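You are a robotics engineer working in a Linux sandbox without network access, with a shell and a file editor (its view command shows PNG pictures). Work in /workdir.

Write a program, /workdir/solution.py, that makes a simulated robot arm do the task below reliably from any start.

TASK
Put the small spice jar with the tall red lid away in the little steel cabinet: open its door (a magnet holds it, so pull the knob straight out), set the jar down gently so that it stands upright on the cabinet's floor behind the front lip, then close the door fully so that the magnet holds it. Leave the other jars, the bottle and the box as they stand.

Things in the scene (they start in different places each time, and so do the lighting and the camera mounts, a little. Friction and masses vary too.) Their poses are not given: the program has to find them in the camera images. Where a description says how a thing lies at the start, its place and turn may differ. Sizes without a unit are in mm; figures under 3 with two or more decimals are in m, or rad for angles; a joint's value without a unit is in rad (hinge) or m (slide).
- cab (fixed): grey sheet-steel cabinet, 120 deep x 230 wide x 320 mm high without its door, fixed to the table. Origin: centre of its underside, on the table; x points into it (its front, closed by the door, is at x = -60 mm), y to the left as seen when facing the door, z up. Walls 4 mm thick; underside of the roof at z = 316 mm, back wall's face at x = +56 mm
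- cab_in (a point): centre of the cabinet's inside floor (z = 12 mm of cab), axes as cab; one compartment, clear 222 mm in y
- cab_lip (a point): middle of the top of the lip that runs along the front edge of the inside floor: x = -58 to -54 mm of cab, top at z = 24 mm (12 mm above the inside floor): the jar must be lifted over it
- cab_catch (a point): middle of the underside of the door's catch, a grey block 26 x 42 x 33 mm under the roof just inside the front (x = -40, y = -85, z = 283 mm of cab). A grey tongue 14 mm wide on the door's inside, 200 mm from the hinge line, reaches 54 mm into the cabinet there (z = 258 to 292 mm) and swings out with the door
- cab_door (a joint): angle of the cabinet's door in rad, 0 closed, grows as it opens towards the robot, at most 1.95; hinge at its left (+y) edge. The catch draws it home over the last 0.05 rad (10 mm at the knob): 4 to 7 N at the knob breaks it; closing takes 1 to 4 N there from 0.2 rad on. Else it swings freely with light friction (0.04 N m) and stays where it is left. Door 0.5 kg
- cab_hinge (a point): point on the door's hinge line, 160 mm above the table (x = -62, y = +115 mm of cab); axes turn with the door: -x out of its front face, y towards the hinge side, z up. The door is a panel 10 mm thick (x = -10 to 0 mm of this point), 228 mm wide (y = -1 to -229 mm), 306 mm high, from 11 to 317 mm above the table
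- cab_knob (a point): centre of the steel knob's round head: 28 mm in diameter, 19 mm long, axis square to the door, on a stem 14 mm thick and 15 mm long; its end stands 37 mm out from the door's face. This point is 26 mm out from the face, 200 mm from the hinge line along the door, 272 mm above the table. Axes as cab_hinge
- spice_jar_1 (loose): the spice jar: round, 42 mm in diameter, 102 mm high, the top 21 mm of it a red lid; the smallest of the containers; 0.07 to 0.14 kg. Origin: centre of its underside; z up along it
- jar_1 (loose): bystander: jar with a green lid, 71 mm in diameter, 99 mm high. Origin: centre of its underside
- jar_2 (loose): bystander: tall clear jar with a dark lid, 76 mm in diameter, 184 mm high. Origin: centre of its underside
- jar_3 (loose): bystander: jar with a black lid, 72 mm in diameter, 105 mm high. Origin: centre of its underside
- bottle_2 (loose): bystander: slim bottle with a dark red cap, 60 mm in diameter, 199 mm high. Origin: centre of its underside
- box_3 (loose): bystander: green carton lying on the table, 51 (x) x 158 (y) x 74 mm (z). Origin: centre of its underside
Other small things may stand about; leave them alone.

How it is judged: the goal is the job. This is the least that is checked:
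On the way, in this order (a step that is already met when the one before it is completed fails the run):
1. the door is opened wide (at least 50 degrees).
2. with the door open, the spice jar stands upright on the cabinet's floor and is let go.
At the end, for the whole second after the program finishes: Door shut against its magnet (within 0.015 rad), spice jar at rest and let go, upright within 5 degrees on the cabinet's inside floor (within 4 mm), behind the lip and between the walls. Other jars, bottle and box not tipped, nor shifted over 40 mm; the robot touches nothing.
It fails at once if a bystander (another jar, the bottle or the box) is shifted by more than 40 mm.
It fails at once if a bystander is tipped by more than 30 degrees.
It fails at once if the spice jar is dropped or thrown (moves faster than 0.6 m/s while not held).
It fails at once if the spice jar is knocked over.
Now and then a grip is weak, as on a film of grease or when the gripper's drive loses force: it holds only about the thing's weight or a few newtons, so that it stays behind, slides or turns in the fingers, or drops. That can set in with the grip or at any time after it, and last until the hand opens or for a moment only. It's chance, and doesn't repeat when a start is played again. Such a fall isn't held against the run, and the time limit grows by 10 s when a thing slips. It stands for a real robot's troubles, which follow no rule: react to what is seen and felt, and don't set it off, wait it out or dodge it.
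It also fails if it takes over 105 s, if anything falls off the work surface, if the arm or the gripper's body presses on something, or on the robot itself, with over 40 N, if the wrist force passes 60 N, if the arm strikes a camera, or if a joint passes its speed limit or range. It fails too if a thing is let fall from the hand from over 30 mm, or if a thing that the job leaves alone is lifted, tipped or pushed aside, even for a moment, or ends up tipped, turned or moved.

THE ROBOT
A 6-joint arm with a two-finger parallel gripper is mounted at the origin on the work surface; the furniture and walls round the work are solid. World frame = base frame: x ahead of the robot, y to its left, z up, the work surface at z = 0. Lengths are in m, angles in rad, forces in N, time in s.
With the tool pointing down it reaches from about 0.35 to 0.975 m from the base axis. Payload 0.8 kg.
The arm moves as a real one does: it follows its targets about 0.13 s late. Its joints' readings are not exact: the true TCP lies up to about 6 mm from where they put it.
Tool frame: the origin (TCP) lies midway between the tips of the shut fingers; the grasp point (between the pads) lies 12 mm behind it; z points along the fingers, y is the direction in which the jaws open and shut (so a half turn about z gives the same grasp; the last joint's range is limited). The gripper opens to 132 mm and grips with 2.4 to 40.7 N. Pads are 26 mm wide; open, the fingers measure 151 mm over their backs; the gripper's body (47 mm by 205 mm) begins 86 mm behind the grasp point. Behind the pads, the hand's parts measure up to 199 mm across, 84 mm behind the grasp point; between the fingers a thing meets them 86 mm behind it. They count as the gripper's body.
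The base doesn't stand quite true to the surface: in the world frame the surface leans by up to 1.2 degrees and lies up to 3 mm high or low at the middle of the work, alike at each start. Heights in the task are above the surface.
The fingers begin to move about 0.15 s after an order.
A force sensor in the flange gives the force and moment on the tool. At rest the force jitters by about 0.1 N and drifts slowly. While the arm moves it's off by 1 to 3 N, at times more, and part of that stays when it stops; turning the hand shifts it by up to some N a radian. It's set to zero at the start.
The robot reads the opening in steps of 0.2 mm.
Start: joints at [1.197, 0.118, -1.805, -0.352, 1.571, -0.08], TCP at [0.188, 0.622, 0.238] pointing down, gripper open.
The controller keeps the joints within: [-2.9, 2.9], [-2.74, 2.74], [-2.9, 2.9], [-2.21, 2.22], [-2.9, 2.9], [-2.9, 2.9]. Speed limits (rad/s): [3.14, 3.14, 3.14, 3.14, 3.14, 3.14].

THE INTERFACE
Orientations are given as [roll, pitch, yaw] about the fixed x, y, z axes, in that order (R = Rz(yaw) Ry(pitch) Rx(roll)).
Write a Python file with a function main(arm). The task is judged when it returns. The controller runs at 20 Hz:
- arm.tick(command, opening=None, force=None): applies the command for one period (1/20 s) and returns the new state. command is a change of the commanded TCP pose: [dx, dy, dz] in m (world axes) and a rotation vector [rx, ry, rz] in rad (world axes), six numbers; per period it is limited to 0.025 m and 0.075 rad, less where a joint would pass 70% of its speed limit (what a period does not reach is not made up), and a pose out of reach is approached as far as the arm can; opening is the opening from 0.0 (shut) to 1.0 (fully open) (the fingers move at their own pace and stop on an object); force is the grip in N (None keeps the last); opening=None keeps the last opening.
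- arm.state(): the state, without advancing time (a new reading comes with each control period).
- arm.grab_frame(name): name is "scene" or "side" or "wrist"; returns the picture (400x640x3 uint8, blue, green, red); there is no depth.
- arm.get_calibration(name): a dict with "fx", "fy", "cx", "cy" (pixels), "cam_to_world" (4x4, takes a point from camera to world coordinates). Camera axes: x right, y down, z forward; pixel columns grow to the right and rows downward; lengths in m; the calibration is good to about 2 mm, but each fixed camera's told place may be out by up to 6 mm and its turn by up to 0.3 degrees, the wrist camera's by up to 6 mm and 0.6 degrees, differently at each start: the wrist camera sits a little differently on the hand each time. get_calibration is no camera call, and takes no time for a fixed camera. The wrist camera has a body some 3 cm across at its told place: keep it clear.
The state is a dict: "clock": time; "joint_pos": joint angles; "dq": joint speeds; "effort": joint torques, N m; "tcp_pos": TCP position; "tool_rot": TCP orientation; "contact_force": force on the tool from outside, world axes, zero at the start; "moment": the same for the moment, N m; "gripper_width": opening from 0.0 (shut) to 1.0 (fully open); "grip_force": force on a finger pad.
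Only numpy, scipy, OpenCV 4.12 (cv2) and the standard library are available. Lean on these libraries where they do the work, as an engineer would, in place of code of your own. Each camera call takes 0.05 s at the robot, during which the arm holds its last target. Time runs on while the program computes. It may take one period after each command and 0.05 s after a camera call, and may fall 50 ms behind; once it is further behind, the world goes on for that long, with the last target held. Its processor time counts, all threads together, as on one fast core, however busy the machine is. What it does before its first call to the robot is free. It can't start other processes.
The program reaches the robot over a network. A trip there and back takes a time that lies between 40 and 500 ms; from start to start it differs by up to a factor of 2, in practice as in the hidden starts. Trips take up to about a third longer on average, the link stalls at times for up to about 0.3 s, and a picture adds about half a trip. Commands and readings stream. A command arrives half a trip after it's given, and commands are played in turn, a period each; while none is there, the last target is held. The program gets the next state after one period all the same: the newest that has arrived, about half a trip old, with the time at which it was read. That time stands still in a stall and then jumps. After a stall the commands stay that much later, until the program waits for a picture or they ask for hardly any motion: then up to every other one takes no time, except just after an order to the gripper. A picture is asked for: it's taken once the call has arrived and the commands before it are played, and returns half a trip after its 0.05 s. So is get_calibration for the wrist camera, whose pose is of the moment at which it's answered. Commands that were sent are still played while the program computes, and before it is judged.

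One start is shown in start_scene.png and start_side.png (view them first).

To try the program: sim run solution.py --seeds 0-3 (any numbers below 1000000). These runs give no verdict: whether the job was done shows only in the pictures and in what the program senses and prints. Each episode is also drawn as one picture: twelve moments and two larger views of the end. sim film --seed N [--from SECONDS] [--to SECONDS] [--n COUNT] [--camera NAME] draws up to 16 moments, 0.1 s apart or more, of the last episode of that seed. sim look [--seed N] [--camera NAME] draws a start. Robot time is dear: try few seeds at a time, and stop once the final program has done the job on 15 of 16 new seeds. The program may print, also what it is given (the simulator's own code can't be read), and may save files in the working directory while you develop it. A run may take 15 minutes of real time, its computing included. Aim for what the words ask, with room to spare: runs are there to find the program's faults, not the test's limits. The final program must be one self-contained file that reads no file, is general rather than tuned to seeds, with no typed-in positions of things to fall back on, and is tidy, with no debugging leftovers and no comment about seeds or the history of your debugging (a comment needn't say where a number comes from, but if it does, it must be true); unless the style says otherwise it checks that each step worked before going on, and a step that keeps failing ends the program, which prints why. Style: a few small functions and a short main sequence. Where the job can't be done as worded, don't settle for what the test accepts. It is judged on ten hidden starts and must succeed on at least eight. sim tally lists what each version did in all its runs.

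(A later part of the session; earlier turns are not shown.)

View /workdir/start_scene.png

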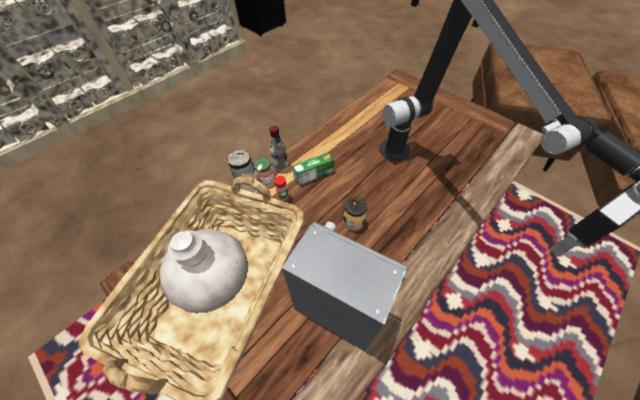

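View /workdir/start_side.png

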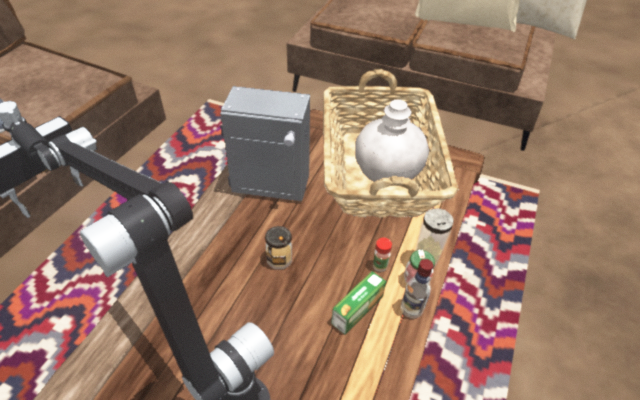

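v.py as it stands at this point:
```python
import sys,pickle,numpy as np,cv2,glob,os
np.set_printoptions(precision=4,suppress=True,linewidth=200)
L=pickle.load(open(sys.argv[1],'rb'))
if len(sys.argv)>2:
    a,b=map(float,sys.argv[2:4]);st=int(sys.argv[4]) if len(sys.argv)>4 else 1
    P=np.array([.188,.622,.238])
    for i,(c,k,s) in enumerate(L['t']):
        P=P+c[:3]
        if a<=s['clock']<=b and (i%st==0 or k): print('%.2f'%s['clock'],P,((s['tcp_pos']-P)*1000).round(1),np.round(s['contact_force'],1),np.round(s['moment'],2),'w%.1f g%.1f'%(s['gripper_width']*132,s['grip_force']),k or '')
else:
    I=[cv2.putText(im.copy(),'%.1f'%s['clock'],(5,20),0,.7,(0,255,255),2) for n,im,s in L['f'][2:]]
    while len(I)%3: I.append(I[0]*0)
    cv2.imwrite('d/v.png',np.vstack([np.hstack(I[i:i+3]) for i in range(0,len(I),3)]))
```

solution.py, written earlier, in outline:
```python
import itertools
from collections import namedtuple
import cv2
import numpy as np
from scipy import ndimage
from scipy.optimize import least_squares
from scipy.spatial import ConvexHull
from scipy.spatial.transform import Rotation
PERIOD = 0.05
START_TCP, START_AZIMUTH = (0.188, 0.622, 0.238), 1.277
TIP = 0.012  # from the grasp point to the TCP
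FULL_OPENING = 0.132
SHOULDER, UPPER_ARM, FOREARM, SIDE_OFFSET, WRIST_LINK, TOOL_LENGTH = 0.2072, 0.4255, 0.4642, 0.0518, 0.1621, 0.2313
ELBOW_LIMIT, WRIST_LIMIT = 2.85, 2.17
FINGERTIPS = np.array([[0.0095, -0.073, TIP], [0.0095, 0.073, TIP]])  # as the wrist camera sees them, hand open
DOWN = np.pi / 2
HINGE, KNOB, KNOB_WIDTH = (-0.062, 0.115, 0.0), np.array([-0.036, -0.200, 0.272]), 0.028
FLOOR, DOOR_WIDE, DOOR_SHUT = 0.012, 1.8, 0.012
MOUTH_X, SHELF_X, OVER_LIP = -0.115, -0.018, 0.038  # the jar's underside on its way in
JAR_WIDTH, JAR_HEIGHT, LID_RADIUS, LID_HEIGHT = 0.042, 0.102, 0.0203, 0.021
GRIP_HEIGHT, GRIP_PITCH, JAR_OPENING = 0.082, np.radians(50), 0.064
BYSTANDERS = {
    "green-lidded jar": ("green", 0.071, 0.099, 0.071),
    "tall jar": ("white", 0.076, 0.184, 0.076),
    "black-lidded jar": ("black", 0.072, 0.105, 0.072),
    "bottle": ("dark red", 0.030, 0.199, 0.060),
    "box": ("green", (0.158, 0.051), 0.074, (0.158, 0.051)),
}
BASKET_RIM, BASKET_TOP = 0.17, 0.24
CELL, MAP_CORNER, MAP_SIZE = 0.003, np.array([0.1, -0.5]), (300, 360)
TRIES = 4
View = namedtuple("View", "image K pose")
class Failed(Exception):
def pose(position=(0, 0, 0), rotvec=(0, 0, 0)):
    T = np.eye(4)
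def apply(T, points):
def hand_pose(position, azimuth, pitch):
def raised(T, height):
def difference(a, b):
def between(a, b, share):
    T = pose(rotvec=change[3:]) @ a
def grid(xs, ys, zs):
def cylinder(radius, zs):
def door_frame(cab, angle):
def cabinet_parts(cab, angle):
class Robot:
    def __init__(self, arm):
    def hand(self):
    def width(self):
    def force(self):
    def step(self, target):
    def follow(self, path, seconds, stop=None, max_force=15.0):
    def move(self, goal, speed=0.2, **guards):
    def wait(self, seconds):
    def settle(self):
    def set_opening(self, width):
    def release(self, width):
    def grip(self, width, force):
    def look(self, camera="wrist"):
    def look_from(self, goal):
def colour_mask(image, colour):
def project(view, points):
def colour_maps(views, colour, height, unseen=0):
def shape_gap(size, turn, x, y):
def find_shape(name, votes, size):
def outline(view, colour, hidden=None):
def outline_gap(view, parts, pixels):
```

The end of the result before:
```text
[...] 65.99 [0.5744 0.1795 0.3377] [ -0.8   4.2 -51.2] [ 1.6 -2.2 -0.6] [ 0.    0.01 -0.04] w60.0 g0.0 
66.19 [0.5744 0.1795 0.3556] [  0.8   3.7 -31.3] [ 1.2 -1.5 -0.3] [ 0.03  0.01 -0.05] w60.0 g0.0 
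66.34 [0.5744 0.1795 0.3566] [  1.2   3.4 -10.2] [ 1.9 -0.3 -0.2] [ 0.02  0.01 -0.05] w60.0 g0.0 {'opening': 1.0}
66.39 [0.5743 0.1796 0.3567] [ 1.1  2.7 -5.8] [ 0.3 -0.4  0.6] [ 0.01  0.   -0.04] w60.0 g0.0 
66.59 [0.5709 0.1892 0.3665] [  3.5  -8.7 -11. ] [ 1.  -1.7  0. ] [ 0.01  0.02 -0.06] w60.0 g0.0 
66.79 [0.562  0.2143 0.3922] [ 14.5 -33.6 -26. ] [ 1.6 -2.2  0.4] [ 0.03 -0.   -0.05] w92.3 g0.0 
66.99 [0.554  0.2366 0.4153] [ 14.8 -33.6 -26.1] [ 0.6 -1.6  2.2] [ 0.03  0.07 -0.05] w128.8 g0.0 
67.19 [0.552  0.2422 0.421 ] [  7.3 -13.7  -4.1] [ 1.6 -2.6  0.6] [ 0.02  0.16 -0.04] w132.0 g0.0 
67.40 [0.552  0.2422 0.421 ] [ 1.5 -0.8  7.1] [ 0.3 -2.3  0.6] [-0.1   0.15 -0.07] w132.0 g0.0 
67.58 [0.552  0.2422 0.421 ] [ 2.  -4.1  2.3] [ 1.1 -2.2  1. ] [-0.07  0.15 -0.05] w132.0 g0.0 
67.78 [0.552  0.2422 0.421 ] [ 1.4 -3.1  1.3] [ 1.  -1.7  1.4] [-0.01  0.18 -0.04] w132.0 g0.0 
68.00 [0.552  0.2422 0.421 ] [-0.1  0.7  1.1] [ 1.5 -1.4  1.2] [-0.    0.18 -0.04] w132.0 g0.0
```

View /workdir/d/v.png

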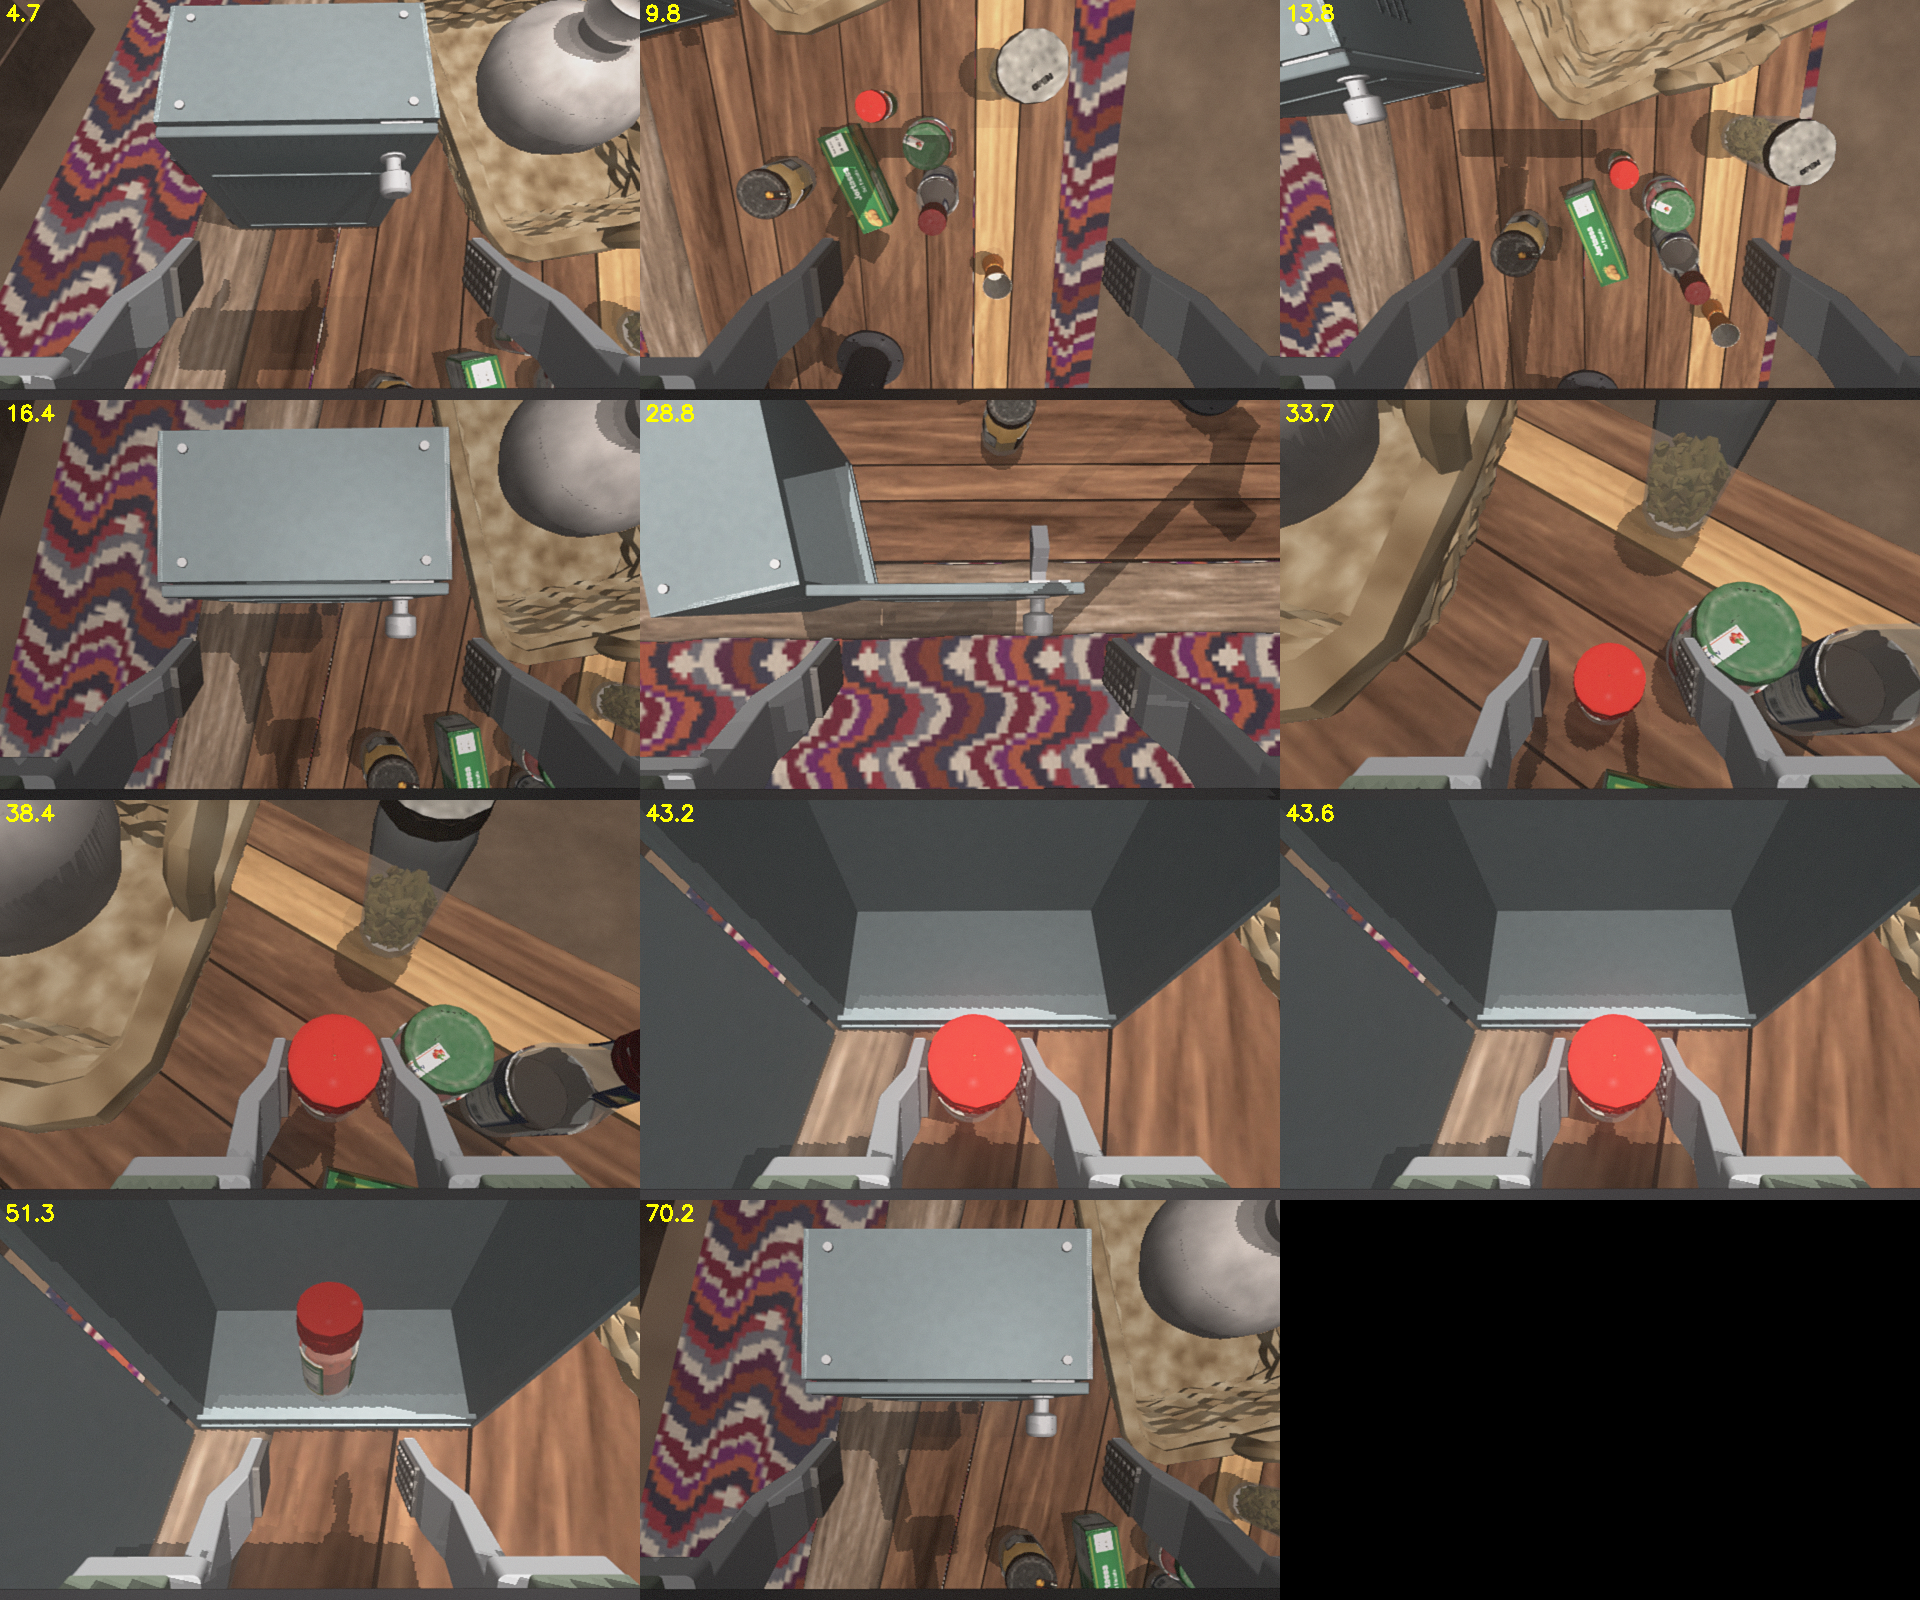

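```bash
cd /workdir; cat > off.py <<'E'
from solution import *
import pickle,glob,sys
np.set_printoptions(precision=4,suppress=True,linewidth=160)
class R: pass
def load(f):
    L=pickle.load(open(f,'rb'))
    V=[View(im,np.array([[c['fx'],0,c['cx']],[0,c['fy'],c['cy']],[0,0,1]]),c['cam_to_world']) for (n,im,s),c in zip(L['f'],L['c'])]
    r=R();s=L['f'][5][2];r.hand=pose(s['tcp_pos'],Rotation.from_euler('xyz',s['tool_rot']).as_rotvec())@pose((0,0,-TIP))
    calibrate_wrist(r,V[2:6])
    V=V[:2]+[v._replace(pose=v.pose@r.mount_error) for v in V[2:]]
    return L,V,r
def draw(v,parts,col,sc=1.5):
    im=cv2.resize(v.image,None,fx=sc,fy=sc)
    for p in outline(v,col): im[int((p[1]+.5)*sc),int((p[0]+.5)*sc)]=(255,0,0)
    for p in parts: cv2.polylines(im,[cv2.convexHull((((project(v,p)+.5)*sc-.5)*16).astype(np.int32))],True,(0,255,255),1,cv2.LINE_8,4)
    return im
def coarse(V):
    centre, turn = find_shape("cabinet", np.min(colour_maps(V[:2], "grey", 0.32), 0), (0.132, 0.23))
    return fit_cabinet(V[:2], pose((*centre, 0), (0, 0, turn)), 0, SP)[0]
SP=(0.01, 0.01, 0.005, 0.01, 0.01, 0.1, 1e-4)
d6=lambda T:np.r_[T[:3,3],Rotation.from_matrix(T[:3,:3]).as_euler('zyx')[::-1]]
E
cat > a9.py <<'E'
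from off import *
rows=[]
for f in sorted(glob.glob('d/r_189*')):
    L,V,r=load(f);c0=coarse(V);print(f,d6(r.mount_error));print(' fixed',d6(c0))
    for nm,ix in [('front',[2]),('top',[5]),('jar',[3,4]),('f+t',[2,5]),('all',[2,3,4,5])]:
        c=fit_cabinet([V[i] for i in ix],c0,0,SP,r.fingers)[0];print(' ',nm,d6(c))
        if nm=='f+t': cc=c
    print('  door',d6(fit_cabinet([V[6]],cc,1.81,SP[:6]+(.05,),r.fingers)[0]))
    print('  mouth',d6(fit_cabinet([V[10]],cc,1.81,SP[:6]+(.05,))[0]))
    rows.append(np.hstack([draw(V[2],cabinet_parts(cc,0),'grey')[:400,150:750],draw(V[10],cabinet_parts(cc,1.81),'grey')[:400,150:],draw(V[11],[],'red')[:400,300:700]]))
cv2.imwrite('d/v.png',np.vstack(rows))
E
python3 a9.py; cp d/v.png d/v2.png; python3 v.py d/r_18912036.pk
```

View /workdir/d/v2.png

View /workdir/d/v.png

```text
d/r_18902278.pk [ 0.0052  0.0022  0.0029 -0.0009  0.0029  0.0002]
 fixed [ 0.6522  0.2797 -0.0021  0.0102  0.0116  0.2068]
  front [0.6493 0.2836 0.     0.0082 0.0143 0.2219]
  top [0.6474 0.2835 0.0028 0.0081 0.0168 0.2158]
  jar [0.6524 0.2837 0.0096 0.0158 0.0106 0.2143]
  f+t [0.6479 0.285  0.0016 0.0116 0.0159 0.2195]
  all [ 0.6541  0.2864  0.002   0.0174 -0.0059  0.2217]
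  door [ 0.6558  0.2891  0.0002  0.0147 -0.0016  0.215 ]
  mouth [0.6525 0.2796 0.0021 0.0127 0.0175 0.2284]
d/r_18907521.pk [-0.0022 -0.0012 -0.0042  0.0003 -0.0012 -0.0019]
 fixed [ 0.5794  0.2262  0.0105 -0.0076  0.022   0.2174]
  front [ 0.5818  0.2282  0.003  -0.0032  0.0026  0.2076]
  top [0.5769 0.2302 0.0041 0.0047 0.0171 0.2121]
  jar [ 0.5833  0.23    0.0027 -0.0036 -0.0005  0.215 ]
  f+t [ 0.5818  0.2286  0.0039 -0.0005  0.0001  0.2111]
  all [ 0.5829  0.2301  0.0027  0.0025 -0.0002  0.2183]
  door [0.5802 0.234  0.     0.0068 0.0079 0.207 ]
  mouth [0.5828 0.2247 0.0043 0.1032 0.1134 0.228 ]
d/r_18908831.pk [-0.0001  0.002   0.0012 -0.0009 -0.0001  0.0004]
 fixed [0.5961 0.2481 0.0035 0.0006 0.0096 0.3421]
  front [0.5919 0.2564 0.0031 0.0058 0.008  0.3705]
  top [0.5887 0.2615 0.0076 0.0231 0.0155 0.3697]
  jar [0.595  0.2565 0.0097 0.0108 0.0088 0.3641]
  f+t [0.5911 0.2564 0.003  0.0065 0.0141 0.3645]
  all [ 0.5958  0.2587  0.0044  0.0148 -0.004   0.3649]
  door [ 0.5977  0.2619  0.0024  0.0147 -0.0014  0.3588]
  mouth [0.5953 0.2485 0.0035 0.1192 0.1766 0.4105]
d/r_18912036.pk [ 0.0013 -0.0023 -0.0013  0.0011  0.0006 -0.0019]
 fixed [ 0.6512  0.2408 -0.0022 -0.0156  0.0078  0.4083]
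  front [0.648  0.2484 0.0029 0.0101 0.0108 0.4184]
  top [0.646  0.2471 0.0052 0.0073 0.0136 0.4126]
  jar [0.6402 0.2785 0.0203 0.1143 0.0505 0.4185]
  f+t [0.6464 0.2489 0.0037 0.0129 0.0143 0.4177]
  all [ 0.6559  0.248   0.0037  0.0096 -0.0195  0.413 ]
  door [ 0.6541  0.2491  0.0038  0.0111 -0.0071  0.4094]
  mouth [0.651  0.2372 0.0038 0.1512 0.2251 0.4776]
```

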